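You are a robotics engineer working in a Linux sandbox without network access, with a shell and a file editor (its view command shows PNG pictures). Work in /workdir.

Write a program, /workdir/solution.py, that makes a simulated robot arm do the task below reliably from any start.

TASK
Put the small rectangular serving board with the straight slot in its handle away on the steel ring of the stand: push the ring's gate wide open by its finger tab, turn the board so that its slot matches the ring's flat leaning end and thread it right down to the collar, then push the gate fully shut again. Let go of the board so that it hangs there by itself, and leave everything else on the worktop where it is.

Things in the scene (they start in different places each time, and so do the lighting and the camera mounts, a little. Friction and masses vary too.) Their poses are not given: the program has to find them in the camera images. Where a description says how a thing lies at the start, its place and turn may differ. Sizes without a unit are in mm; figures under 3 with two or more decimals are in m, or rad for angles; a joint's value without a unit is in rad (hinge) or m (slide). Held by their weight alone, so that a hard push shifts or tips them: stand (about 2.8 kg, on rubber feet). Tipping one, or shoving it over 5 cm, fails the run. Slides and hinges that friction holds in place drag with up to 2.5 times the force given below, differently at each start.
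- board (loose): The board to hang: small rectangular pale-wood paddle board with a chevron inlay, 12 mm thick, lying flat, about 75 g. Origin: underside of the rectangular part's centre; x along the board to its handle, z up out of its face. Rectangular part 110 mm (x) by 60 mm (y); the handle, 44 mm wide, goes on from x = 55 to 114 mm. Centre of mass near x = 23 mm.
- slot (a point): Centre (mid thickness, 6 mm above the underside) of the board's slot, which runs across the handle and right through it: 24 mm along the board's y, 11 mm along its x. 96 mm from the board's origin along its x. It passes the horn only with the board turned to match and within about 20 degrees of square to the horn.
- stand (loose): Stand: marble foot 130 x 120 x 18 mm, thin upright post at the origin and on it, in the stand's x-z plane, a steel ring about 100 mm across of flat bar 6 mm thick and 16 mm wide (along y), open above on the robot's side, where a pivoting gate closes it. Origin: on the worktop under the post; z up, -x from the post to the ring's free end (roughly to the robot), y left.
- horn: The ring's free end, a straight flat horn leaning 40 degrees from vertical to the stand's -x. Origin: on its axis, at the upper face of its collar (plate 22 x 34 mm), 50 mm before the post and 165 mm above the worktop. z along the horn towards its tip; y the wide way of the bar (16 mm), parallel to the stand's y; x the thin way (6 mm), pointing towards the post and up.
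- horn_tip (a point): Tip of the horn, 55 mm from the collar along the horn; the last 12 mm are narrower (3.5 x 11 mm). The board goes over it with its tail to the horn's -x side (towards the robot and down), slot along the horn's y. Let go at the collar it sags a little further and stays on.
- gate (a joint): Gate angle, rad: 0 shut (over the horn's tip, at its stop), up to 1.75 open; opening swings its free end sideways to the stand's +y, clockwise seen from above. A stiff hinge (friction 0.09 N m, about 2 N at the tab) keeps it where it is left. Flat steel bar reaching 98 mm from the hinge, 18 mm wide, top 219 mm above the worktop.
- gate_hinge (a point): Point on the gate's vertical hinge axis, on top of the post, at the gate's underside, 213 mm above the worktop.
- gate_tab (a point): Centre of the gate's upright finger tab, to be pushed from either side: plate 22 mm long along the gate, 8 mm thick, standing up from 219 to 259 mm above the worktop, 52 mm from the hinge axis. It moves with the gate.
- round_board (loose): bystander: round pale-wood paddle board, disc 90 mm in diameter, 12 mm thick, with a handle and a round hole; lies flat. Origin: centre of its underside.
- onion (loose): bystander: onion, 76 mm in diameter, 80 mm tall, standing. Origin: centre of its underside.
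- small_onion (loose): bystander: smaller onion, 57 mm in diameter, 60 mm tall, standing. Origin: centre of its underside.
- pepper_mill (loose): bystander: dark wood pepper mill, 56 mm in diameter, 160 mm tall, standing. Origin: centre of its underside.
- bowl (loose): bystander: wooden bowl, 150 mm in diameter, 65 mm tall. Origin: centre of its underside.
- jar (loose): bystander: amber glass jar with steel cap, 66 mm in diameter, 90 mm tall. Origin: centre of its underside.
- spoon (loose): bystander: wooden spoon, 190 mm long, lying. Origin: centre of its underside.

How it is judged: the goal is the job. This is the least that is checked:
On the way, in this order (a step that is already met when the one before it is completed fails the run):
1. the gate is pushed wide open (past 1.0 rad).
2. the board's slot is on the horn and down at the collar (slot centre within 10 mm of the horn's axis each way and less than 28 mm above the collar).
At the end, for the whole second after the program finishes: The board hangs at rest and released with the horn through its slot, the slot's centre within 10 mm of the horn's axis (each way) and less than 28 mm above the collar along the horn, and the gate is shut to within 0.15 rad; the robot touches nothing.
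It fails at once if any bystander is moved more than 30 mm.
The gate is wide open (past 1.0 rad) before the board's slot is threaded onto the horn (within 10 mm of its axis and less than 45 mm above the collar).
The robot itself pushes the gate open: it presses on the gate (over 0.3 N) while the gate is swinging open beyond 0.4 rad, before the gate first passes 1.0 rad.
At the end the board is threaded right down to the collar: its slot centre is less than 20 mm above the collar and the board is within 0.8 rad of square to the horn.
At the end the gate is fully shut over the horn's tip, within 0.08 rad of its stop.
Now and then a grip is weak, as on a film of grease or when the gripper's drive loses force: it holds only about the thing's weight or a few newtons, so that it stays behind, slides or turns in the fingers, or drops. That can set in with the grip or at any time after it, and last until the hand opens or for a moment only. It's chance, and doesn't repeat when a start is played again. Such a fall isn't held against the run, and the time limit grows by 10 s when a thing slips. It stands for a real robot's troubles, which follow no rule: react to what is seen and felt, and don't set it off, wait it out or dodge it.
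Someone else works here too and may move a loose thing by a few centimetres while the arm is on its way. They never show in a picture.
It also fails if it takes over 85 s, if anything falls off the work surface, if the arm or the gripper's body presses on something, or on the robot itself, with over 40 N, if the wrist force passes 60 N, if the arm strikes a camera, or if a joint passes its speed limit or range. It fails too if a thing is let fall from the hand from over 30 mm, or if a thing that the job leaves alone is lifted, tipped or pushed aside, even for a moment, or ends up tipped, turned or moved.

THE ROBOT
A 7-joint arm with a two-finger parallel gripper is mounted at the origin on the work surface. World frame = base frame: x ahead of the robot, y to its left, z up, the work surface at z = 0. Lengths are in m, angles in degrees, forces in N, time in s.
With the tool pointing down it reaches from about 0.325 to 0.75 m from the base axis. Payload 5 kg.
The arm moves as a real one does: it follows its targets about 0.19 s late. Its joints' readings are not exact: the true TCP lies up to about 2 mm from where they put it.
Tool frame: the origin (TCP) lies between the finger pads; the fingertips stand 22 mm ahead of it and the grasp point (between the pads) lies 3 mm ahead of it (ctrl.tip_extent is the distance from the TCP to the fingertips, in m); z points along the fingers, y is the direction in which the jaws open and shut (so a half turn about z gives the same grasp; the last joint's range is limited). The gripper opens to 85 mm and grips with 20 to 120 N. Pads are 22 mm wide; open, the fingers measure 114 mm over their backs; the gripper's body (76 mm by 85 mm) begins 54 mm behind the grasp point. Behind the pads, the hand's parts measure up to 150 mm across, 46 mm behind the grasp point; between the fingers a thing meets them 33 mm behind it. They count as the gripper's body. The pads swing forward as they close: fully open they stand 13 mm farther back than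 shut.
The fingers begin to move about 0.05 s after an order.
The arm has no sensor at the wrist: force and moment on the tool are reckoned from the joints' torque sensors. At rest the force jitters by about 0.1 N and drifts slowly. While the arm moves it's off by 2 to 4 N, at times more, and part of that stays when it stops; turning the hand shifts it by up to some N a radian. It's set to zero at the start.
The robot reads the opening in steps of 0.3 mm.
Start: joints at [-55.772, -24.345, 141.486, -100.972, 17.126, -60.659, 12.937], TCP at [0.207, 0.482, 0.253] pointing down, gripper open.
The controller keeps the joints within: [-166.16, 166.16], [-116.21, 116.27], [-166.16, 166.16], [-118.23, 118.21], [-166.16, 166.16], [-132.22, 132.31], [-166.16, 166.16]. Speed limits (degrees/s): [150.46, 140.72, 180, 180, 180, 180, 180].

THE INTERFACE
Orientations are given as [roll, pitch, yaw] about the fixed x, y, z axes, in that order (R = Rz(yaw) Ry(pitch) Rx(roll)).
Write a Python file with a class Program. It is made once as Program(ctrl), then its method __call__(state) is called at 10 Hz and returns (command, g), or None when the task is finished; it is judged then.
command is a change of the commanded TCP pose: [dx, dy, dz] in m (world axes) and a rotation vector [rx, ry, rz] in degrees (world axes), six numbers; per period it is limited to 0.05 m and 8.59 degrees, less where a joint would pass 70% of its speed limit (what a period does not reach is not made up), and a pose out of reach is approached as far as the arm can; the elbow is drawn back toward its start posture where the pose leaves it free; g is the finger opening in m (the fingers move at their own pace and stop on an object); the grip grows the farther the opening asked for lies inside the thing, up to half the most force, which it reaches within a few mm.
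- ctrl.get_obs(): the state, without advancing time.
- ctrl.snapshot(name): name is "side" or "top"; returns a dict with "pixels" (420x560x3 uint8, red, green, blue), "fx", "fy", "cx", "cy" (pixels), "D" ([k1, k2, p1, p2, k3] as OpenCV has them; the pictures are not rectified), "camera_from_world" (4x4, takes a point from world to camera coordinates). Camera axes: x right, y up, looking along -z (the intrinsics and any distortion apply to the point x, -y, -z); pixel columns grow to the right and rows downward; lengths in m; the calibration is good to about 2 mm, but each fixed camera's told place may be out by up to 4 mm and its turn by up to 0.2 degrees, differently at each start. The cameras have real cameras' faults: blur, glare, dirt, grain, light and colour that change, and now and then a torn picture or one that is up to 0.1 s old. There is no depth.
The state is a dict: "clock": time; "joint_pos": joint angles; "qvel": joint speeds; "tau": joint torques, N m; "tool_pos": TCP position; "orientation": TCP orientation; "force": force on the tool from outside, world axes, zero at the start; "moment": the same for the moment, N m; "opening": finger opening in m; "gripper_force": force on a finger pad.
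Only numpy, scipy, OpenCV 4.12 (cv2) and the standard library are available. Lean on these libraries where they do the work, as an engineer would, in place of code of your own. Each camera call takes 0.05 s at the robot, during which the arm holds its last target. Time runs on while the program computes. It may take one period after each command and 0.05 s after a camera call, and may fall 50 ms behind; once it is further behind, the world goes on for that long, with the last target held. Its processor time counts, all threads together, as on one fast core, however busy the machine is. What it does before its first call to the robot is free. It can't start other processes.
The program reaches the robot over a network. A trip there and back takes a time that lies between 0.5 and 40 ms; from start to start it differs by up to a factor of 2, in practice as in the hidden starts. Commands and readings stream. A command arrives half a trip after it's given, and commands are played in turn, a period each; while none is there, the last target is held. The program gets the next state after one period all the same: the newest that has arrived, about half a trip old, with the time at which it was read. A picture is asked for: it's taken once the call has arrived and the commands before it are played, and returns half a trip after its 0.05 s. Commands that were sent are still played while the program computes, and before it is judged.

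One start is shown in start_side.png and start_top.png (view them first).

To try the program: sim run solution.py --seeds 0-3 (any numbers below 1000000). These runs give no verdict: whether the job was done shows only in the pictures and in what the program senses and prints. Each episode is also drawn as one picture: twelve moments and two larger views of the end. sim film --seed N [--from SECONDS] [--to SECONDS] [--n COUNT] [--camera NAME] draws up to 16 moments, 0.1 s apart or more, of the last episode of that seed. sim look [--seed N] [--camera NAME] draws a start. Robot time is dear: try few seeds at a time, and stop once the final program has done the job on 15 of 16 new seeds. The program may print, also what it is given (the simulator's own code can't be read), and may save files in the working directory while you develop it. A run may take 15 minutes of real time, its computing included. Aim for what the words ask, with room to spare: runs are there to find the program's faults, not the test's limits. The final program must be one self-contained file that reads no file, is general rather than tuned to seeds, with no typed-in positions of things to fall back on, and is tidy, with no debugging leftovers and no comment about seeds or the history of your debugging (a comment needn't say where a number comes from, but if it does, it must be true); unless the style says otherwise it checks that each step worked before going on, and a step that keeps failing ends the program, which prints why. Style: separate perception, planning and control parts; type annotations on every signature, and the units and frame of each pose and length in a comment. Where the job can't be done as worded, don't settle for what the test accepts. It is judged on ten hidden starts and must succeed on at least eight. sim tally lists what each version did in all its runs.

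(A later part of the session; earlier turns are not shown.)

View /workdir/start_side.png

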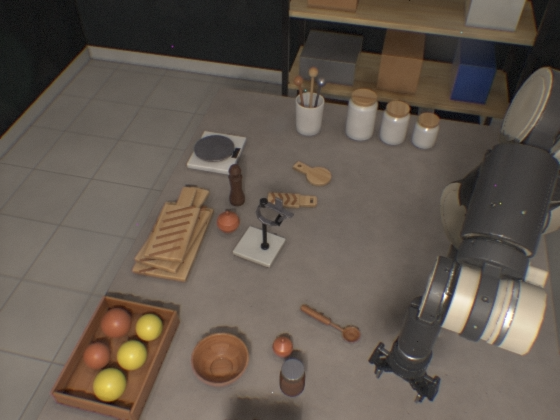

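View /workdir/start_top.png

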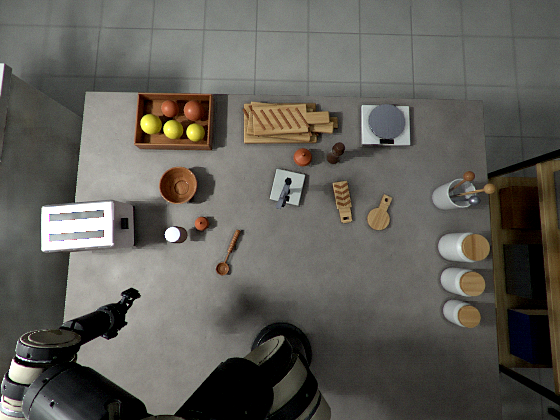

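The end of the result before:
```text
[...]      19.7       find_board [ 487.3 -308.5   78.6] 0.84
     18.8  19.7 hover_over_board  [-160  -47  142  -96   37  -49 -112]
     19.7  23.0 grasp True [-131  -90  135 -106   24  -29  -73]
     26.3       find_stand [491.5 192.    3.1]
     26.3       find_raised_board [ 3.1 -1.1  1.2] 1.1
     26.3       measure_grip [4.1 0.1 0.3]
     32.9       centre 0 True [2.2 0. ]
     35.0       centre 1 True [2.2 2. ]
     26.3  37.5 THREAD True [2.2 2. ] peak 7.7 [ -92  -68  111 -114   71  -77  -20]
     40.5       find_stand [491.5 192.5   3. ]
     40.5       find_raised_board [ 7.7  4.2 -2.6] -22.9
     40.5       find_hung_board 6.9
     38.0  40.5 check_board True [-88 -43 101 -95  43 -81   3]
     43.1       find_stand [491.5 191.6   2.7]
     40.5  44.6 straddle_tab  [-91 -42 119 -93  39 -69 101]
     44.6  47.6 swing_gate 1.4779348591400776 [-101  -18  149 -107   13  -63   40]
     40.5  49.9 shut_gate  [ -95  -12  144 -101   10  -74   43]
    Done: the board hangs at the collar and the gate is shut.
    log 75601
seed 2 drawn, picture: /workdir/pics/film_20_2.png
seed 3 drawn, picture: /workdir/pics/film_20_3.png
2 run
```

```bash
cd /workdir/dev; python3 - <<'E'
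import sys,pickle;sys.path.insert(0,'/workdir')
from solution import *
t=[]
for k,i in(('9414',-3),('9414',-1),('75601',-2)):
    L=pickle.load(open(f'runs/{k}.pkl','rb'));_,im,cam,fw,T=L['looks'][i];v=View([{**cam,'pixels':im,'camera_from_world':fw}],.8,np.zeros(3))
    S=pose(.5083,.0072,yaw=np.radians(-14.3)) if k=='9414' else pose(.4915,.1923,yaw=np.radians(3))
    o=(v.project((S@HORN)[:3,3])-(28,28)).astype(int);z=cv2.resize(im[o[1]:o[1]+64,o[0]:o[0]+64],None,fx=10,fy=10,interpolation=cv2.INTER_CUBIC);z0=z.copy()
    for m,F,c in((stand_mesh(1.48),S,(0,255,0)),(board_mesh(),on_horn(S,.005,-.39),(0,100,255))):
        q=np.round(((v.project(transform(F,m.points))-o+.5)*10-.5)*16).astype('i4')
        for sp,l in m.faces:
            if cv2.contourArea(q[sp],True)<-256*200:cv2.polylines(z,[q[sp]],True,c,1,shift=4)
    t.append(np.vstack([z0,z]))
cv2.imwrite('z.png',np.hstack(t)[...,::-1])
E
python3 tr.py 9414 28.5 37 41.8 43.8
```

View /workdir/dev/z.png

```text
28.5 thread [ 0.3  0.4 59.8] [-0.5 -0.4 -7.1] [-1.  -2.2  0. ] j50.0 o56.4 g64.0
28.6 thread [ 0.2  0.3 57.8] [-0.4 -0.3 -7.3] [-1.7 -1.3  0.9] j50.0 o56.4 g64.2
28.7 thread [ 0.1  0.1 55.6] [-0.3 -0.1 -7.3] [ 0.2 -2.9  0.1] j50.0 o56.4 g64.3
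28.8 thread [ 0.2  0.1 53.5] [-0.4 -0.1 -6.9] [ 1.2 -1.4  1.2] j50.0 o56.4 g64.2
28.9 thread [ 0.2  0.2 51.4] [-0.4 -0.2 -6. ] [-1.1 -1.   1.5] j50.0 o56.4 g64.2
29.0 thread [ 0.2  0.2 49.4] [-0.3 -0.2 -4.5] [-0.6 -1.9  0.6] j50.0 o56.4 g64.2
29.1 thread [ 0.1  0.1 47.7] [-0.2 -0.2 -2.9] [ 0.1 -2.8  0.1] j50.0 o56.4 g64.2
29.2 thread [ 0.1  0.1 46.4] [-0.2 -0.1 -1.5] [-0.5 -3.2  0.9] j50.0 o56.4 g64.2
29.3 thread [ 0.1  0.1 45.7] [-0.1 -0.1 -0.7] [-1.5 -2.3  0.9] j50.0 o56.4 g64.2
29.4 thread [ 0.2  0.2 45.5] [ 0.6 -0.2 -0.4] [-1.5 -2.1  1.4] j50.0 o56.4 g64.2
29.5 thread [ 0.2  0.2 45.4] [ 1.2 -0.3 -0.3] [-1.2 -2.4  2. ] j50.0 o56.4 g64.2
29.6 thread [ 0.4  0.4 45.3] [ 1.7 -0.3 -0.2] [-1.9 -1.9  1.9] j50.0 o56.4 g64.3
29.7 thread [ 0.9  0.5 44.9] [ 1.9 -0.4  0.2] [-1.8 -2.3  1.4] j50.0 o56.4 g64.3
29.8 thread [ 1.4  0.4 44.8] [ 2.2 -0.4  0.3] [-1.8 -2.2  1.7] j50.0 o56.4 g64.3
29.9 thread [ 2.1  0.3 44.9] [ 2.2 -0.3  0.2] [-2.6 -2.2  0.6] j50.0 o56.4 g64.0
30.0 thread [ 2.9  0.2 45.1] [ 2.  -0.3  0. ] [-2.5 -2.4  1. ] j50.0 o56.4 g63.8
30.1 thread [ 3.7  0.3 45.2] [ 2.  -0.3 -0.1] [-2.  -1.8 -0.4] j50.0 o56.4 g63.7
30.2 thread [ 4.4  0.3 45.2] [ 2.  -0.3 -0.2] [-2.2 -1.1 -0.1] j50.0 o56.4 g63.7
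30.3 thread [ 5.1  0.2 45.2] [ 2.  -0.3 -0.2] [-2.2 -1.8  0.3] j50.0 o56.4 g63.7
30.4 thread [ 5.7  0.2 45.2] [ 2.  -0.2 -0.2] [-2.3 -1.1  0.4] j50.0 o56.4 g63.7
30.5 thread [ 6.4  0.2 45.3] [ 2.  -0.2 -0.2] [-3.3 -2.  -0.2] j50.0 o56.4 g63.7
30.6 thread [ 6.9  0.2 45.4] [-3.8 -0.2 -0.4] [-7.2 -2.   1. ] j50.0 o56.4 g64.4
30.7 thread [ 7.4  0.2 45.5] [-4.2 -0.3 -0.5] [-9.3 -2.1  0.9] j50.0 o56.4 g64.7
30.8 thread [ 6.9  0.1 45.6] [-3.7 -0.1 -0.7] [-3.3 -1.2 -1.2] j50.0 o56.4 g64.9
30.9 thread [ 5.3 -0.2 45.5] [-2.8 -0.  -0.5] [-0.6 -2.3 -0.2] j50.0 o56.4 g65.0
31.0 thread [ 4.2 -0.3 45.3] [-2.4  0.2 -0.3] [-1.1 -2.7 -0. ] j50.0 o56.4 g65.0
31.1 thread [ 3.5 -0.1 45.3] [-2.4  0.  -0.2] [-0.7 -1.9 -0.5] j50.0 o56.4 g65.0
31.2 thread [ 2.9  0.1 45.3] [-2.5 -0.1 -0.2] [-0.4 -2.2 -0.5] j50.0 o56.4 g65.0
31.3 thread [ 2.2  0.2 45.3] [-2.5 -0.3 -0.2] [ 1.3 -1.3 -0.6] j50.0 o56.4 g65.2
31.4 thread [ 1.5  0.3 45.2] [ 2.8 -0.3 -0.1] [ 3.4 -0.4 -1.4] j50.0 o56.4 g65.5
31.5 thread [ 0.6  0.2 45.1] [ 3.6 -0.2 -0. ] [-0.9 -1.2 -1. ] j50.0 o56.4 g65.5
31.6 thread [ 0.8  0.4 45.2] [ 3.4 -0.4 -0.2] [-1.7 -0.8 -0.5] j50.0 o56.4 g65.4
31.7 thread [ 2.8  0.7 45.1] [ 1.4  0.4 -0. ] [-1.5 -0.9 -0.2] j50.0 o56.4 g65.1
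31.8 thread [ 3.8  0.5 45.2] [ 0.4  1.6 -0. ] [-1.8 -0.7 -0.7] j50.0 o56.4 g65.0
31.9 thread [ 4.1  0.5 45.3] [ 0.1  2.4 -0.2] [-2.4 -0.8 -0.2] j50.0 o56.4 g65.0
32.0 thread [ 4.4  0.9 45.2] [-0.2  3.  -0.2] [-3.1 -1.4 -0. ] j50.0 o56.4 g65.0
32.1 thread [ 4.5  1.5 45.3] [-0.3  3.3 -0.3] [-2.6 -2.  -1.2] j50.0 o56.4 g65.0
32.2 thread [ 4.5  2.6 45.5] [-0.3  3.3 -0.4] [-1.9 -2.  -0.2] j50.0 o56.4 g65.0
32.3 thread [ 4.4  4.  45.4] [-0.2  2.9 -0.4] [-1.4 -2.1 -1.3] j50.0 o56.4 g65.0
32.4 thread [ 4.4  5.1 45.4] [-0.1  2.9 -0.3] [-2.5 -3.3 -0.3] j50.0 o56.4 g65.0
32.5 thread [ 4.3  6.1 45.3] [-0.1  2.9 -0.3] [-2.  -3.4  0.7] j50.0 o56.4 g65.0
32.6 thread [ 4.4  7.1 45.3] [-0.1 -6.5 -0.2] [-2.2 -3.7  0.3] j50.0 o56.4 g65.0
32.7 thread [ 4.4  7.9 45.3] [-0.2 -7.3 -0.2] [-1.4 -4.7  0.3] j50.0 o56.4 g65.1
32.8 thread [ 4.4  7.6 45.3] [-0.1 -6.7 -0.3] [-1.3 -2.7 -0.7] j50.0 o56.4 g65.0
32.9 thread [ 4.2  4.3 45.3] [-0.  -4.5 -0.2] [-1.6 -1.8  0.1] j50.0 o56.4 g65.0
33.0 thread [ 4.4  1.6 45.2] [-0.2 -3.2 -0.1] [-1.5 -1.2 -0.2] j50.0 o56.4 g65.0
33.1 thread [ 4.4  0.7 45.1] [-0.2 -3.2 -0.1] [-1.6 -1.5  0.2] j50.0 o56.4 g65.0
33.2 thread [ 4.3  0.  45.2] [-0.1 -3.4 -0.2] [-2.  -1.8 -0. ] j50.0 o56.4 g65.0
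33.3 thread [ 4.3 -0.8 45.3] [-0.1 -3.5 -0.2] [-1.6 -0.8  0.1] j50.0 o56.4 g65.0
33.4 thread [ 4.3 -1.7 45.2] [-0.1  4.5 -0.2] [-2.4  2.7 -0.9] j50.0 o56.4 g64.8
33.5 thread [ 4.4 -2.6 45.2] [-0.2  5.3 -0.1] [-2.   5.9 -0.4] j50.0 o56.4 g64.7
33.6 thread [ 4.5 -2.5 45.3] [-0.2  5.1 -0.2] [-1.8  4.5  0.4] j50.0 o56.4 g64.6
33.7 thread [ 4.6 -0.6 45.4] [-0.3  3.  -0.3] [-0.3 -2.8  0.5] j50.0 o56.4 g64.9
33.8 thread [ 4.5  1.4 45.4] [-0.3  1.2 -2.1] [-1.3 -1.2 -0.4] j50.0 o56.4 g64.9
33.9 thread [ 4.3  2.2 45.3] [-0.3  0.5 -3.8] [-1.7 -2.7 -0.1] j50.0 o56.4 g64.9
34.0 thread [ 4.4  2.7 45. ] [-0.4 -0.  -5.2] [-0.9 -3.2 -0.7] j50.0 o56.4 g64.9
34.1 thread [ 4.6  3.  44.1] [-0.6 -0.4 -5.8] [-1.1 -1.9 -0.7] j50.0 o56.4 g64.9
34.2 thread [ 4.4  3.3 42.6] [-0.4 -0.6 -5.8] [-1.5 -1.5  0.2] j50.0 o56.4 g64.9
34.3 thread [ 4.3  3.2 40.9] [-0.3 -0.5 -5.8] [-0.6 -1.2 -0.5] j50.0 o56.4 g64.9
34.4 thread [ 4.3  2.9 39.3] [-0.3 -0.2 -5.1] [-1.3 -0.9 -0.6] j50.0 o56.4 g64.9
34.5 thread [ 4.3  2.8 37.8] [-0.4 -0.2 -6.2] [-1.5 -2.   0.7] j50.0 o56.4 g64.9
34.6 thread [ 4.4  2.9 36.5] [-0.5 -0.2 -7.6] [-2.1 -1.1  0.8] j50.0 o56.4 g64.9
34.7 thread [ 4.5  3.  34.9] [-0.6 -0.3 -8.6] [-1.8 -1.9  0.2] j50.0 o56.4 g64.9
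34.8 thread [ 4.5  3.1 32.7] [-0.7 -0.4 -9. ] [-1.8 -2.1  0.4] j50.0 o56.4 g64.9
34.9 thread [ 4.4  3.  30.3] [-0.6 -0.3 -9.1] [-1.6 -2.5 -0.4] j50.0 o56.4 g64.9
35.0 thread [ 4.3  2.9 27.7] [-0.5 -0.2 -9.1] [-2.1 -2.   1. ] j50.0 o56.4 g64.9
35.1 thread [ 4.3  2.8 25.2] [-0.5 -0.1 -9.2] [-2.2 -1.2 -0.1] j50.0 o56.4 g64.9
35.2 thread [ 4.3  2.9 22.8] [-0.5 -0.2 -9.2] [-1.2 -0.6  0.6] j50.0 o56.4 g64.9
35.3 thread [ 4.4  2.9 20.3] [-0.6 -0.2 -9.2] [-1.1 -1.5 -0.2] j50.0 o56.4 g64.9
35.4 thread [ 4.4  2.9 17.8] [-0.6 -0.3 -9.2] [-2.2 -3.5  0.4] j50.0 o56.4 g64.9
35.5 thread [ 4.4  2.9 15.3] [-0.6 -0.3 -9.2] [-1.6 -1.4  0.2] j50.0 o56.4 g64.9
35.6 thread [ 4.4  2.9 12.8] [-0.5 -0.2 -9.2] [-1.2 -2.   0.1] j50.0 o56.4 g64.9
35.7 thread [ 4.4  2.9 10.3] [-0.4 -0.2 -8.7] [-1.4 -1.3  0.4] j50.0 o56.4 g64.9
35.8 thread [4.4 2.9 7.8] [-0.3 -0.2 -8.2] [-0.4 -1.4  1.4] j50.0 o56.4 g65.0
35.9 thread [4.3 3.  5.4] [-0.2 -0.3 -8. ] [-1.3 -1.7 -0.2] j50.0 o56.4 g65.2
36.0 thread [4.3 3.  2.8] [-0.1 -0.3 -5.3] [-1.7 -0.2  1.3] j50.0 o56.4 g65.4
36.1 thread [4.4 2.9 0.3] [-0.1 -0.2 -2.8] [-2.4 -1.   1.8] j50.0 o56.4 g65.7
36.2 thread [ 4.3  2.6 -1.4] [-0.1  0.1 -1.1] [-2.1 -1.3  1.2] j50.0 o56.4 g65.9
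36.3  [357.6  43.7 122. ] [ 0.3  0.1 -0.4] [-2.9 -0.6 -0.2] j59.3 o56.4 g65.9
36.4  [357.7  43.8 121.9] [ 0.2 -0.  -0.3] [-9.2  0.3 -4.2] j59.7 o58.9 g13.7
36.5  [357.5  43.9 121.8] [ 0.3 -0.1 -0.2] [-8.5 -0.5 -3.7] j60.0 o59.5 g5.7
36.6  [357.6  43.9 121.8] [ 0.3 -0.1 -0.2] [-4.8 -1.3 -1.4] j61.0 o59.9 g1.2
36.7  [357.8  44.  121.7] [ 0.  -0.2 -0.2] [-2.3 -1.3  1.3] j66.0 o60.8 g0.0
36.8 check_board [357.9  44.  121.7] [-0.  -0.2 -0.1] [-2.2 -1.   1.2] j78.0 o64.6 g0.0
36.9 check_board [357.9  44.  121.7] [-0.  -0.2 -0.1] [-2.1 -1.1  1.1] j78.0 o69.6 g0.0
41.9 press_board_down [433.4  28.8 216. ] [-0.1 -0.6 -0.4] [-2.2 -1.8 -0. ] j28.0 o28.0 g0.0
42.0 press_board_down [433.4  28.7 215.9] [-0.1 -0.5 -0.4] [-2.4 -1.2  0.1] j28.0 o28.0 g0.0
42.1 press_board_down [433.3  28.6 215.8] [ 0.8 -0.6 -1.5] [-2.  -1.2  0.4] j28.0 o28.0 g0.0
42.2 press_board_down [433.3  28.5 215.8] [ 1.7 -0.8 -2.6] [-2.2 -1.4  0.4] j28.0 o28.0 g0.0
42.3 press_board_down [433.7  28.5 215.4] [ 2.2 -1.  -3.3] [-1.9 -1.2  2. ] j28.0 o28.0 g0.0
42.4 press_board_down [434.3  28.3 214.5] [ 2.4 -1.1 -3.6] [-0.9 -1.   1.7] j28.0 o28.0 g0.0
42.5 press_board_down [435.1  28.  213.4] [ 2.5 -1.  -3.7] [-0.7 -1.   1.3] j28.0 o28.0 g0.0
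42.6 press_board_down [435.9  27.6 212.2] [ 2.6 -0.9 -3.7] [-1.6 -1.3  2.2] j28.0 o28.0 g0.0
42.7 press_board_down [436.8  27.4 211.1] [ 2.6 -0.9 -3.7] [-2.4 -1.8  0.9] j28.0 o28.0 g0.0
42.8 press_board_down [437.7  27.1 209.9] [ 2.6 -0.9 -3.7] [-3.1 -0.9  0.3] j28.0 o28.0 g0.0
42.9 press_board_down [438.5  26.9 208.8] [ 2.6 -0.9 -3.8] [-2.8 -2.2  1.1] j28.0 o28.0 g0.0
43.0 press_board_down [439.4  26.5 207.7] [ 2.6 -0.8 -3.8] [-2.7 -1.3  0.1] j28.0 o28.0 g0.0
43.1 press_board_down [440.3  26.1 206.5] [ 2.6 -0.7 -3.8] [-2.1 -1.1  1.2] j28.0 o28.0 g0.0
43.2 press_board_down [441.2  25.9 205.4] [ 2.6 -0.7 -3.8] [-2.3 -1.5 -0.2] j28.0 o28.0 g0.0
43.3 press_board_down [442.   25.8 204.2] [ 2.6 -0.8 -3.8] [-2.7 -1.9  0.3] j28.0 o28.0 g0.0
43.4 press_board_down [442.9  25.7 203.1] [ 2.6 -1.  -3.9] [-1.9 -0.2  2.5] j28.0 o28.0 g0.6
43.5 press_board_down [443.7  25.5 201.9] [ 2.6 -1.  -3.9] [-2.4 -0.6  3.1] j28.0 o28.0 g0.8
43.6 press_board_down [444.6  25.3 200.8] [ 1.6 -0.8  0.2] [-2.7  0.2  3. ] j28.0 o28.0 g1.0
43.7 press_board_down [445.5  25.  199.6] [ 0.7 -0.4  7.4] [-3.3 -0.3  3. ] j28.0 o28.0 g1.2
43.8 press_board_down [445.7  24.8 199.4] [ 0.2 -0.1 16.6] [-2.8 -0.4  3.6] j28.0 o28.0 g1.2
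```

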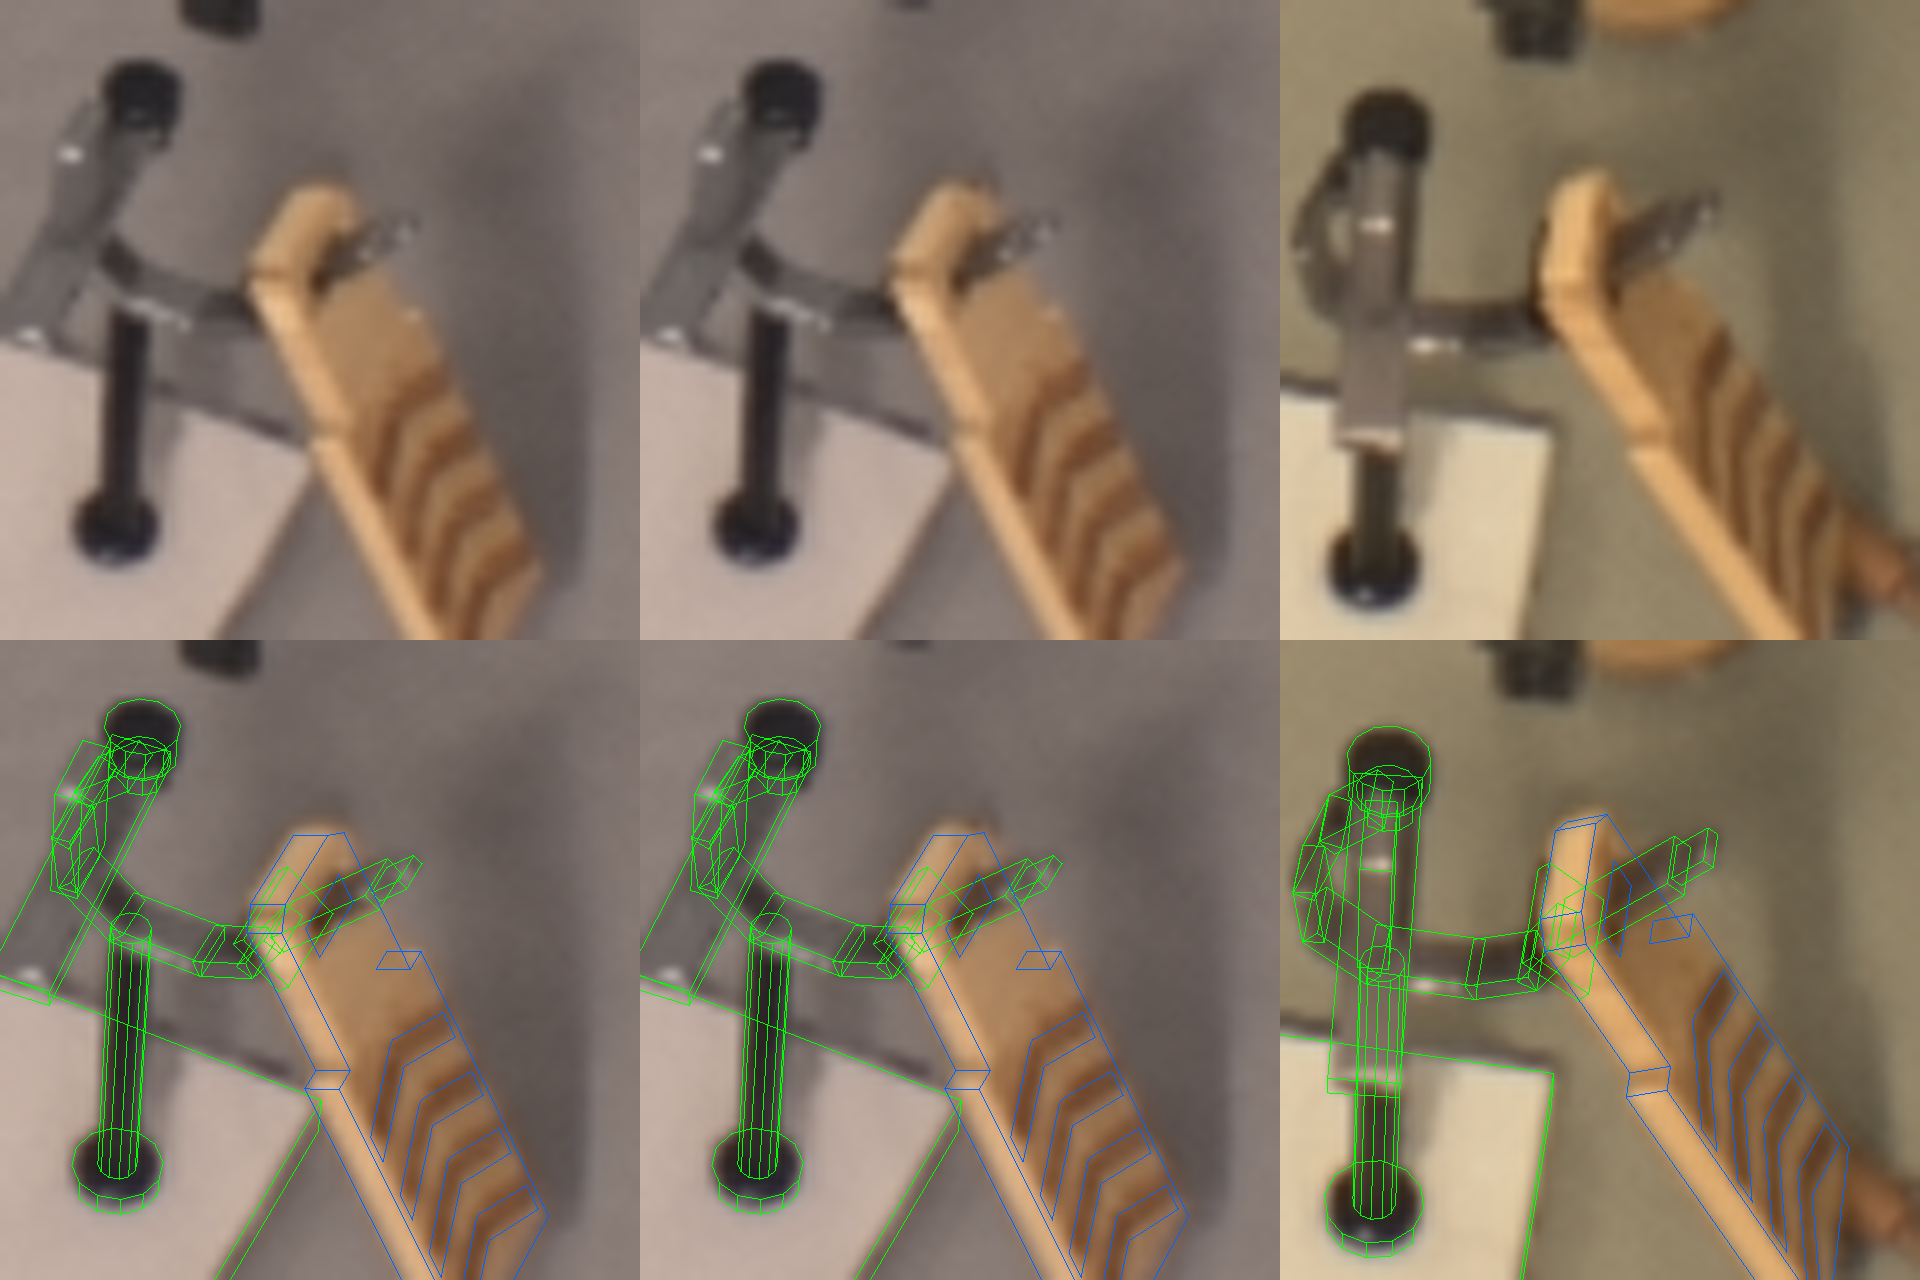

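```bash
cd /workdir; PYTHONPATH=dev python3 - <<'E'
from ed import *
between("        horn_axis, sight =","\n\n# ------","""        horn = stand @ HORN
        sideways, rise, _ = np.linalg.solve(np.column_stack([horn[:3, 1], horn[:3, 2], board[:3, 3] - view.eye]), seen[0])
        height = HORN_LENGTH / 3 + rise
        return height if abs(sideways) < 0.012 and -0.008 < height < HORN_LENGTH else None
""")
rep("if height < 0.009:","if height < 0.010:  # the sag alone lifts the slot 5 mm off the collar")
rep("        moved -= sight * (sight @ precision @ moved) / (sight @ precision @ sight)","        moved -= sight * (sight @ precision @ (moved + self.GRIP_SAG * board[:3, 2])) / (sight @ precision @ sight)")
rep("    NEARBY =","    GRIP_SAG = 0.003  # how far a held board's slot usually sinks along its normal, m\n    NEARBY =")
save()
E
cat > dev/go <<'E'
cd /workdir; cat solution.py dev/hook.py $2 > dev/dbg.py; sim run dev/dbg.py --seeds $1 > dev/last.txt; cat dev/last.txt >> dev/all.txt; grep -vE "^ +0.0 |straddle_tab|set_down|printed|drawn" dev/last.txt | cut -c1-220
E
dev/go 4-9
```

```text
seed 4: ran (51.66 s, 2.42 s of it while the program computed)
  peaks (forces smoothed over 0.04 s; joint_speed as a share of its limit): {'wrist_N': 19.79, 'joint_speed': 0.46}
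      4.2       find_stand [623.4 201.9 -14.2]
      5.5   8.4 swing_gate 1.321431405376643 [-118  -53  136  -60   34  -76  129]
    plan [30.  0.  0.] 0.0
     11.4       find_board [ 523.5 -207.2  126. ] 0.82
      9.2  11.4 hover_over_board  [-155  -37  157 -103   19  -44   46]
     11.4       staging [ 513.6 -189.9   90. ] Grip(along=0.023, lean=np.float64(0.0), flipped=False)
     11.4  16.7 grasp True [-159  -49  163 -103   25  -32 -139]
     20.4       find_board [ 508.5 -191.9   90.5] 0.85
     19.5  20.4 hover_over_board  [-148  -41  147 -103   31  -44 -107]
     20.4  23.4 grasp True [-124  -69  140 -113   30  -24  -86]
     26.6       find_stand [623.4 202.1 -13. ]
     26.6       find_raised_board [-4.6  0.7 -1.2] 0.0
     26.6       measure_grip [-4.2 -1.1 -3.6]
     33.0       centre 0 True [2.7 0. ]
     35.5       centre 1 True [ 2.7 -0.4]
     26.6  38.1 THREAD True [ 2.7 -0.4] peak 7.9 [ -91  -52  125 -107   49  -43   23]
     41.3       find_stand [623.2 201.7 -12.2]
     41.3       find_raised_board [ 9.1  5.7 -2.5] -23.5
     41.3       find_hung_board 3.0
     38.6  41.3 check_board True [-113  -40  136  -70   27  -80   38]
     43.7       find_stand [623.1 201.2 -12.7]
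     44.9  47.9 swing_gate 0.9269576385850087 [-120  -32  160  -83   12  -66   50]
     41.3  50.3 shut_gate  [-115  -32  149  -76   16  -76   47]
    Done: the board hangs at the collar and the gate is shut.
    log 76448
seed 5: ran (48.01 s, 2.24 s of it while the program computed)
  peaks (forces smoothed over 0.04 s; joint_speed as a share of its limit): {'wrist_N': 20.86, 'joint_speed': 0.6}
      3.6       find_stand [580.1  61.4  -6.9]
      5.0   8.0 swing_gate 2.0890633715316653 [-118  -46  130  -80   36  -71  106]
    plan [50.  2.  0.] 0.01
     10.9       find_board [ 547.1 -115.1  -20.7] 0.76
      8.8  10.9 hover_over_board  [-151  -41  159  -95   18  -48   22]
     10.9       staging [ 414.2 -106.   -27. ] Grip(along=0.023, lean=np.float64(0.2617993877991494), flipped=False)
     10.9  13.8 grasp True [-161  -62  162  -71   26  -64   15]
     17.6       find_board [ 413.8 -105.2  -26.5] 0.79
     16.7  17.6 hover_over_board  [-143  -35  152 -112   27  -47   18]
     17.6  20.9 grasp True [-165  -75  159  -67   40  -93    8]
     23.5       find_stand [580.   60.7  -6.6]
     23.5       find_raised_board [-0.2  0.  -0. ] -1.0
     23.5       measure_grip [-1.  -3.4 -1.9]
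     29.4       centre 0 True [1.3 0. ]
     31.4       centre 1 True [1.3 2.3]
     23.5  34.0 THREAD True [1.3 2.3] peak 7.8 [-126  -33  162 -112   24  -46   27]
     37.0       find_stand [579.9  60.1  -6.7]
     37.0       find_raised_board [ 8.4  5.6 -3.5] -23.1
     37.0       find_hung_board 4.3
     34.5  37.0 check_board True [-120  -22  147  -90   12  -72   31]
     39.9       find_stand [580.   59.8  -7.1]
     41.2  44.2 swing_gate 1.544649708084762 [-125  -21  157 -101    9  -60   36]
     37.0  46.7 shut_gate  [-116  -18  145  -95   11  -70   33]
    Done: the board hangs at the collar and the gate is shut.
    log 10283
seed 6: ran (30.93 s, 2.36 s of it while the program computed)
  peaks (forces smoothed over 0.04 s; joint_speed as a share of its limit): {'wrist_N': 24.59, 'joint_speed': 0.54}
      3.5       find_stand [504.4 169.5  -3.8]
      4.9   7.9 swing_gate 1.5470077469944954 [-99 -43 124 -90  37 -68 112]
    plan [50.  8.  4.] 0.02
     10.7       find_board [499.3 -29.8 -26.6] 0.81
      8.7  10.7 hover_over_board  [-136  -35  156 -108   21  -42   33]
     10.7       staging [489.    9.4 -24. ] Grip(along=0.023, lean=np.float64(0.0), flipped=False)
     10.7  13.7 grasp True [-141  -48  161 -108   29  -29   27]
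     17.2       find_board [487.8   8.7 -24.1] 0.77
     16.3  17.2 hover_over_board  [-129  -36  152 -110   26  -40   31]
     17.2  20.6 grasp True [-160  -78  164  -50   42  -99   23]
     23.2       find_stand [504.3 169.6  -3.6]
     23.2       find_raised_board [ 0.7  2.6 -2.1] 0.6
     23.2       measure_grip [ 1.4  2.7 -3.3]
    Stopped: the arm cannot reach a pose that it needs.
    log 61557
seed 7: ran (49.25 s, 2.04 s of it while the program computed)
  peaks (forces smoothed over 0.04 s; joint_speed as a share of its limit): {'wrist_N': 19.89, 'joint_speed': 0.58}
      3.7       find_stand [524.6 162.4  -8.8]
      5.0   8.0 swing_gate 1.2341197533532977 [-104  -44  127  -85   36  -69  117]
    plan [50.  5.  1.] 0.01
     11.5       find_board [ 445.8 -289.4   18.7] 0.83
      8.8  11.5 hover_over_board  [-165  -39  154 -102   23  -44  -40]
     11.5       staging [ 365.8 -286.9   12. ] Grip(along=0.023, lean=np.float64(0.0), flipped=False)
     11.5  14.4 grasp True [-166  -53  153 -102   39  -35  -54]
     18.0       find_board [ 364.5 -285.7   12.7] 0.83
     17.1  18.0 hover_over_board  [-159  -41  140 -111   39  -45  -55]
     18.0  21.3 grasp True [-158  -82  144  -79   25  -79  -32]
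     24.7       find_stand [524.6 163.   -8.7]
     24.7       find_raised_board [-0.   0.8 -0.7] 0.7
     24.7       measure_grip [ 0.9  0.1 -2.7]
     30.7       centre 0 True [3.6 0. ]
     32.9       centre 1 True [3.6 2.9]
     24.7  35.5 THREAD True [3.6 2.9] peak 8.8 [ -96  -50  128 -113   58  -57    7]
     38.4       find_stand [524.4 162.9  -9.1]
     38.4       find_raised_board [ 8.5  3.2 -1.5] -23.0
     38.4       find_hung_board 3.7
     36.0  38.4 check_board True [-92 -32 113 -95  31 -74  24]
     40.9       find_stand [524.4 163.   -9.1]
     42.2  45.2 swing_gate 1.2211377290077507 [-107  -17  153 -107   10  -60   51]
     38.4  47.9 shut_gate  [-100  -12  146 -101    7  -70   53]
    Done: the board hangs at the collar and the gate is shut.
    log 26892
seed 8: ran (48.17 s, 2.38 s of it while the program computed)
  peaks (forces smoothed over 0.04 s; joint_speed as a share of its limit): {'wrist_N': 14.7, 'joint_speed': 0.55}; upsets: ['board was moved 16 mm at 11.5 s']
      4.7       find_stand [606.2 210.9   9.8]
      5.9   8.9 swing_gate 1.8495789030566812 [-113  -51  135  -65   35  -76  106]
    plan [40.  1.  0.] 0.0
     11.9       find_board [ 547.2 -150.4  -30.4] 0.79
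      9.7  11.9 hover_over_board  [-156  -42  158  -94   20  -49   24]
     11.9       staging [ 472.1 -121.6  -27. ] Grip(along=0.023, lean=np.float64(0.0), flipped=False)
     11.9  14.9 grasp True [-157  -53  161  -93   25  -38   21]
     18.5       find_board [ 467.9 -127.9  -26.8] 0.82
     17.6  18.5 hover_over_board  [-144  -36  152 -110   25  -40   20]
     18.5  21.7 grasp True [-166  -77  151  -58   42  -93    8]
     24.7       find_stand [606.4 210.   10.3]
     24.7       find_raised_board [-3.9 -2.1  1.1] 2.4
     24.7       measure_grip [-1.4 -1.8 -2.4]
     30.9       centre 0 True [3.3 0. ]
     33.4       centre 1 True [3.3 0. ]
     24.7  36.0 THREAD True [ 3.3 -0. ] peak 9.0 [-106  -37  147 -109   29  -42   15]
     38.8       find_stand [606.2 210.8  10.2]
     38.8       find_raised_board [ 8.   4.8 -2.3] -22.7
     38.8       find_hung_board 5.3
     36.5  38.8 check_board True [-113  -34  142  -76   21  -77   19]
     41.1       find_stand [606.4 208.7   9.6]
     42.0  45.0 swing_gate 1.242675594985485 [-120  -30  159  -88   11  -65   28]
     38.8  46.9 shut_gate  [-113  -28  150  -82   14  -74   26]
    Done: the board hangs at the collar and the gate is shut.
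    log 62303
seed 9: ran (44.18 s, 2.41 s of it while the program computed)
  peaks (forces smoothed over 0.04 s; joint_speed as a share of its limit): {'wrist_N': 15.01, 'joint_speed': 0.45}; upsets: ['board was moved 22 mm at 12.8 s']
      5.1       find_stand [692.4 192.8  10.2]
      6.4   9.4 swing_gate 0.902898899075808 [-120  -53  137  -60   34  -69  103]
    plan [30.  0.  0.] 0.0
     13.2       find_board [454.  -83.4  59.8] 0.75
     10.2  13.2 hover_over_board  [-141  -31  163 -113   15  -41  -47]
     13.2  16.2 grasp True [-127  -59  156 -104   11  -48  -34]
     18.9       find_stand [692.7 192.6   9.1]
     18.9       find_raised_board [-2.4  3.5 -3.4] -0.3
     18.9       measure_grip [-2.5  2.6 -4. ]
     25.0       centre 0 True [2.5 0. ]
     27.3       centre 1 True [ 2.5 -2.1]
     18.9  29.9 THREAD True [ 2.5 -2.1] peak 8.5 [-111  -41  145 -103   29  -36   10]
     33.2       find_stand [692.6 192.9   8.8]
     33.2       find_raised_board [ 7.4  3.9 -1.3] -22.6
     33.2       find_hung_board 5.4
     30.4  33.2 check_board True [-128  -47  148  -51   23  -87   18]
     35.5       find_stand [692.9 191.3   9. ]
     36.7  39.7 swing_gate 1.2583136279135942 [-131  -42  161  -67   13  -73   22]
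     33.2  42.9 shut_gate  [-127  -42  151  -60   19  -83   19]
    Done: the board hangs at the collar and the gate is shut.
    log 36535
6 run
```

```bash
cd /workdir/dev; python3 - <<'E'
import sys,pickle;sys.path.insert(0,'/workdir')
from solution import *
np.set_printoptions(precision=1,suppress=True,linewidth=200)
L=pickle.load(open('runs/61557.pkl','rb'))
for tag,st,T,C,j in L['log']:
    if st['clock']>23:e=pose_error(C,T);print('%.1f'%st['clock'],T[:3,3]*1e3,e[:3]*1e3,np.degrees(e[3:]),st['joint_pos'])
for k,t,b in(('9414',10.8,(.495,-.274)),('75601',9.7,(.561,-.286)),('62303',11.5,(.538,-.163)),('36535',12.8,(.473,-.072))):
    L=pickle.load(open(f'runs/{k}.pkl','rb'))
    for tag,st,T,C,j in L['log']:
        if abs(st['clock']-t)<.12:print(k,round(st['clock'],2),np.linalg.norm(T[:3,3]-[*b,0]).round(3),T[:3,3]*1e3)
E
```

```text
23.1 [320.9 181.7 241.5] [-0.6  0.  -1.2] [-0.2  0.1  0.1] [-104.1  -12.3  157.8 -112.8   21.6  -67.1   47.2]
23.2 [320.6 182.1 241.4] [-1.2 -0.3 -2.8] [-0.2  0.1  0.1] [-104.1  -12.3  157.9 -112.8   21.6  -67.1   47.2]
24.1 [320.3 181.9 240.3] [-2.6 -0.2 -4.8] [0. 0. 0.] [-104.   -12.5  157.9 -112.8   21.6  -67.1   47.2]
24.2 [320.  182.  239.8] [-5.  -0.3 -9. ] [-0.   0.   0.1] [-104.   -12.5  157.9 -112.9   21.6  -66.9   47.2]
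24.3 [319.1 182.  238.2] [ -7.5  -0.5 -13.7] [-0.   0.1  0.1] [-104.   -12.5  158.  -113.2   21.7  -66.6   47.2]
24.4 [317.3 182.  235. ] [ -9.2  -0.7 -16.9] [-0.1  0.1  0.1] [-104.   -12.6  158.3 -113.8   21.8  -65.9   47.2]
24.5 [314.6 182.  230.2] [-10.   -0.9 -18.4] [-0.1  0.1  0.1] [-104.   -12.7  158.7 -114.5   22.   -64.9   47.2]
24.6 [311.2 182.1 224.3] [-10.   -1.2 -18.9] [-0.  0.  0.] [-104.   -12.9  159.3 -115.5   22.3  -63.8   47.1]
24.7 [307.6 182.3 218.1] [ -9.8  -1.6 -19. ] [-0.   0.  -0.1] [-104.1  -13.2  160.1 -116.4   22.5  -62.5   47.2]
24.8 [304.2 182.3 211.8] [ -9.3  -1.8 -18.7] [ 0.   0.  -0.1] [-104.8  -13.4  161.6 -117.2   22.7  -61.2   47.5]
24.9 [301.2 182.4 205.9] [ -7.6  -2.2 -18. ] [-0.   0.  -0.1] [-106.1  -13.7  163.7 -117.8   22.7  -60.    47.8]
25.0 [299.6 182.4 200.7] [ -5.8  -2.4 -17.1] [-0.1 -0.1 -0.1] [-107.4  -14.3  165.4 -118.    22.9  -59.1   47.9]
25.1 [300.2 182.  195.5] [ -4.7  -2.2 -15.4] [-0.  -0.2  0.2] [-108.   -15.1  165.8 -118.1   23.2  -58.4   47.5]
25.2 [300.5 182.3 190.1] [ -2.5  -2.6 -13. ] [ 0.1 -0.3  0.1] [-108.2  -16.1  165.9 -118.1   23.6  -57.7   46.9]
25.3 [300.5 182.8 185.4] [ -0.7  -3.3 -10.4] [ 0.3 -0.4 -0.1] [-108.3  -16.9  166.  -118.1   24.   -57.2   46.3]
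25.4 [301.7 182.7 182. ] [-0.7 -3.2 -8.4] [ 0.3 -0.4 -0.1] [-108.7  -17.6  166.1 -118.1   24.2  -56.8   45.6]
25.5 [304.2 182.8 179.6] [-2.7 -3.4 -6.6] [ 0.2 -0.4 -0.1] [-109.1  -18.2  166.1 -117.8   24.4  -56.5   45.1]
25.6 [306.2 182.5 177.6] [-4.7 -3.1 -4.6] [ 0.1 -0.4  0. ] [-109.5  -18.7  166.1 -117.6   24.6  -56.3   44.6]
25.7 [307.3 182.3 176.1] [-5.8 -2.9 -3.2] [ 0.1 -0.4  0. ] [-109.7  -19.1  166.1 -117.4   24.7  -56.2   44.3]
25.8 [307.8 182.5 175.4] [-6.3 -3.  -2.5] [ 0.1 -0.4  0. ] [-109.8  -19.2  166.1 -117.4   24.7  -56.1   44.2]
25.9 [308.  182.8 175.4] [-6.5 -3.3 -2.4] [ 0.1 -0.3 -0. ] [-109.8  -19.3  166.1 -117.3   24.8  -56.1   44.1]
26.0 [308.1 182.9 175.4] [-6.6 -3.5 -2.4] [ 0.1 -0.3 -0.1] [-109.8  -19.3  166.1 -117.3   24.8  -56.1   44.1]
26.1 [308.1 183.  175.4] [-6.6 -3.6 -2.5] [ 0.1 -0.3 -0.1] [-109.8  -19.3  166.1 -117.3   24.8  -56.1   44.1]
26.2 [308.1 183.  175.4] [-6.6 -3.6 -2.5] [ 0.1 -0.3 -0.1] [-109.8  -19.3  166.1 -117.3   24.8  -56.1   44.1]
26.3 [308.1 183.  175.4] [-6.6 -3.6 -2.5] [ 0.  -0.3 -0. ] [-109.8  -19.3  166.1 -117.3   24.8  -56.1   44.1]
26.4 [308.2 182.9 175.4] [-6.7 -3.5 -2.4] [ 0.1 -0.3 -0. ] [-109.8  -19.3  166.1 -117.3   24.8  -56.1   44.1]
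26.5 [308.2 182.9 175.3] [-6.7 -3.4 -2.4] [ 0.1 -0.3 -0. ] [-109.8  -19.3  166.1 -117.3   24.8  -56.1   44.1]
26.6 [308.2 182.8 175.2] [-0.9 -0.4 -0.3] [ 0. -0. -0.] [-109.8  -19.3  166.1 -117.3   24.8  -56.1   44.1]
26.7 [308.2 182.8 175.2] [-2.5 -1.3 -0.8] [ 0.  -0.1 -0. ] [-109.8  -19.3  166.1 -117.3   24.8  -56.1   44.1]
26.8 [308.4 183.  175.1] [-4.4 -2.3 -1.3] [ 0.  -0.2 -0. ] [-109.8  -19.3  166.1 -117.3   24.8  -56.    44.1]
26.9 [307.6 181.8 174.4] [-5.3 -2.  -1.2] [ 0.1 -0.2  0.1] [-109.7  -19.2  166.1 -117.6   24.8  -55.8   44.1]
27.0 [306.3 181.3 174.3] [-4.8 -1.9 -1.3] [ 0.1 -0.2  0. ] [-109.6  -19.   166.1 -118.    24.8  -55.6   44.2]
27.1 [305.8 181.8 174.5] [-4.3 -2.3 -1.6] [-0.  -0.2 -0. ] [-109.4  -18.9  166.1 -118.1   24.8  -55.5   44.2]
27.2 [305.6 181.7 174.4] [-4.1 -2.3 -1.5] [-0.  -0.2 -0. ] [-109.4  -18.8  166.1 -118.1   24.8  -55.5   44.2]
27.3 [305.5 181.5 174.2] [-4.  -2.1 -1.2] [ 0.  -0.2 -0. ] [-109.4  -18.9  166.1 -118.2   24.8  -55.5   44.2]
27.4 [305.4 181.4 174. ] [-3.9 -1.9 -1. ] [ 0.  -0.2 -0. ] [-109.4  -18.9  166.1 -118.2   24.8  -55.5   44.2]
27.5 [305.4 181.3 173.9] [-3.9 -1.8 -0.9] [ 0.1 -0.2 -0. ] [-109.4  -18.9  166.1 -118.2   24.8  -55.5   44.2]
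27.6 [305.4 181.3 173.8] [-3.9 -1.8 -0.9] [ 0.1 -0.2 -0. ] [-109.4  -18.9  166.1 -118.2   24.8  -55.5   44.2]
27.7 [305.4 181.2 173.8] [-3.9 -1.8 -0.9] [ 0.1 -0.2 -0. ] [-109.4  -18.9  166.1 -118.2   24.8  -55.5   44.2]
27.8 [305.3 181.3 173.8] [-3.8 -1.8 -0.9] [ 0.1 -0.2 -0. ] [-109.4  -18.9  166.1 -118.2   24.8  -55.5   44.2]
27.9 [305.3 181.3 173.8] [-3.8 -1.8 -0.9] [ 0.1 -0.2 -0. ] [-109.4  -18.9  166.1 -118.2   24.8  -55.5   44.2]
28.0 [305.3 181.3 173.8] [-3.8 -1.8 -0.9] [ 0.1 -0.2 -0. ] [-109.4  -18.9  166.1 -118.2   24.8  -55.5   44.2]
28.1 [305.3 181.3 173.8] [-0.9 -0.4 -0.2] [ 0.  -0.1 -0. ] [-109.4  -18.9  166.1 -118.2   24.8  -55.5   44.2]
28.2 [305.3 181.3 173.8] [-1.8 -0.9 -0.4] [ 0.  -0.1 -0. ] [-109.4  -18.9  166.1 -118.2   24.8  -55.5   44.2]
28.3 [305.3 181.3 173.8] [-2.8 -1.3 -0.6] [ 0.1 -0.2 -0. ] [-109.4  -18.9  166.1 -118.2   24.8  -55.5   44.2]
28.4 [305.3 181.3 173.8] [-3.7 -1.8 -0.9] [ 0.1 -0.2 -0. ] [-109.4  -18.9  166.1 -118.2   24.8  -55.5   44.2]
28.5 [305.3 181.3 173.8] [-3.8 -1.8 -0.9] [ 0.1 -0.2 -0. ] [-109.4  -18.9  166.1 -118.2   24.8  -55.5   44.2]
28.6 [305.3 181.3 173.8] [-3.8 -1.8 -0.9] [ 0.1 -0.2 -0. ] [-109.4  -18.9  166.1 -118.2   24.8  -55.5   44.2]
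28.7 [305.3 181.2 173.8] [-3.8 -1.8 -0.9] [ 0.1 -0.2 -0. ] [-109.4  -18.9  166.1 -118.2   24.8  -55.5   44.2]
28.8 [305.3 181.3 173.8] [-3.8 -1.8 -0.8] [ 0.1 -0.2 -0. ] [-109.4  -18.9  166.1 -118.2   24.8  -55.4   44.2]
28.9 [305.3 181.3 173.8] [-3.8 -1.8 -0.8] [ 0.1 -0.2 -0. ] [-109.4  -18.9  166.1 -118.2   24.8  -55.4   44.2]
29.0 [305.3 181.3 173.8] [-3.8 -1.8 -0.8] [ 0.1 -0.2 -0. ] [-109.4  -18.9  166.1 -118.2   24.8  -55.4   44.2]
29.1 [305.4 181.3 173.8] [-3.8 -1.8 -0.8] [ 0.1 -0.2 -0. ] [-109.4  -18.9  166.1 -118.2   24.8  -55.4   44.2]
29.2 [305.4 181.3 173.9] [-3.9 -1.9 -0.9] [ 0.1 -0.2 -0. ] [-109.4  -18.9  166.1 -118.2   24.8  -55.4   44.2]
29.3 [305.4 181.3 173.9] [-3.9 -1.9 -1. ] [ 0.  -0.2 -0. ] [-109.4  -18.9  166.1 -118.2   24.8  -55.4   44.2]
29.4 [305.4 181.4 173.9] [-3.9 -1.9 -1. ] [ 0.  -0.2 -0. ] [-109.4  -18.9  166.1 -118.2   24.8  -55.4   44.2]
29.5 [305.4 181.4 173.9] [-3.9 -1.9 -1. ] [ 0.  -0.2 -0. ] [-109.4  -18.9  166.1 -118.2   24.8  -55.4   44.2]
29.6 [305.4 181.4 173.9] [0. 0. 0.] [0. 0. 0.] [-109.4  -18.9  166.1 -118.2   24.8  -55.4   44.2]
9414 10.77 0.221 [ 481.8 -292.7  219.5]
9414 10.87 0.191 [ 481.7 -292.4  190. ]
75601 9.59 0.336 [ 572.8 -178.   317.6]
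75601 9.69 0.322 [ 564.3 -213.9  313.7]
75601 9.79 0.308 [ 557.3 -241.9  304.3]
62303 11.43 0.229 [ 559.6 -174.8  227.2]
62303 11.53 0.198 [ 559.2 -174.6  196.7]
36535 12.72 0.221 [486.3 -49.9 219. ]
36535 12.82 0.191 [485.5 -50.3 188.9]
36535 12.92 0.164 [484.4 -51.3 162.1]
```

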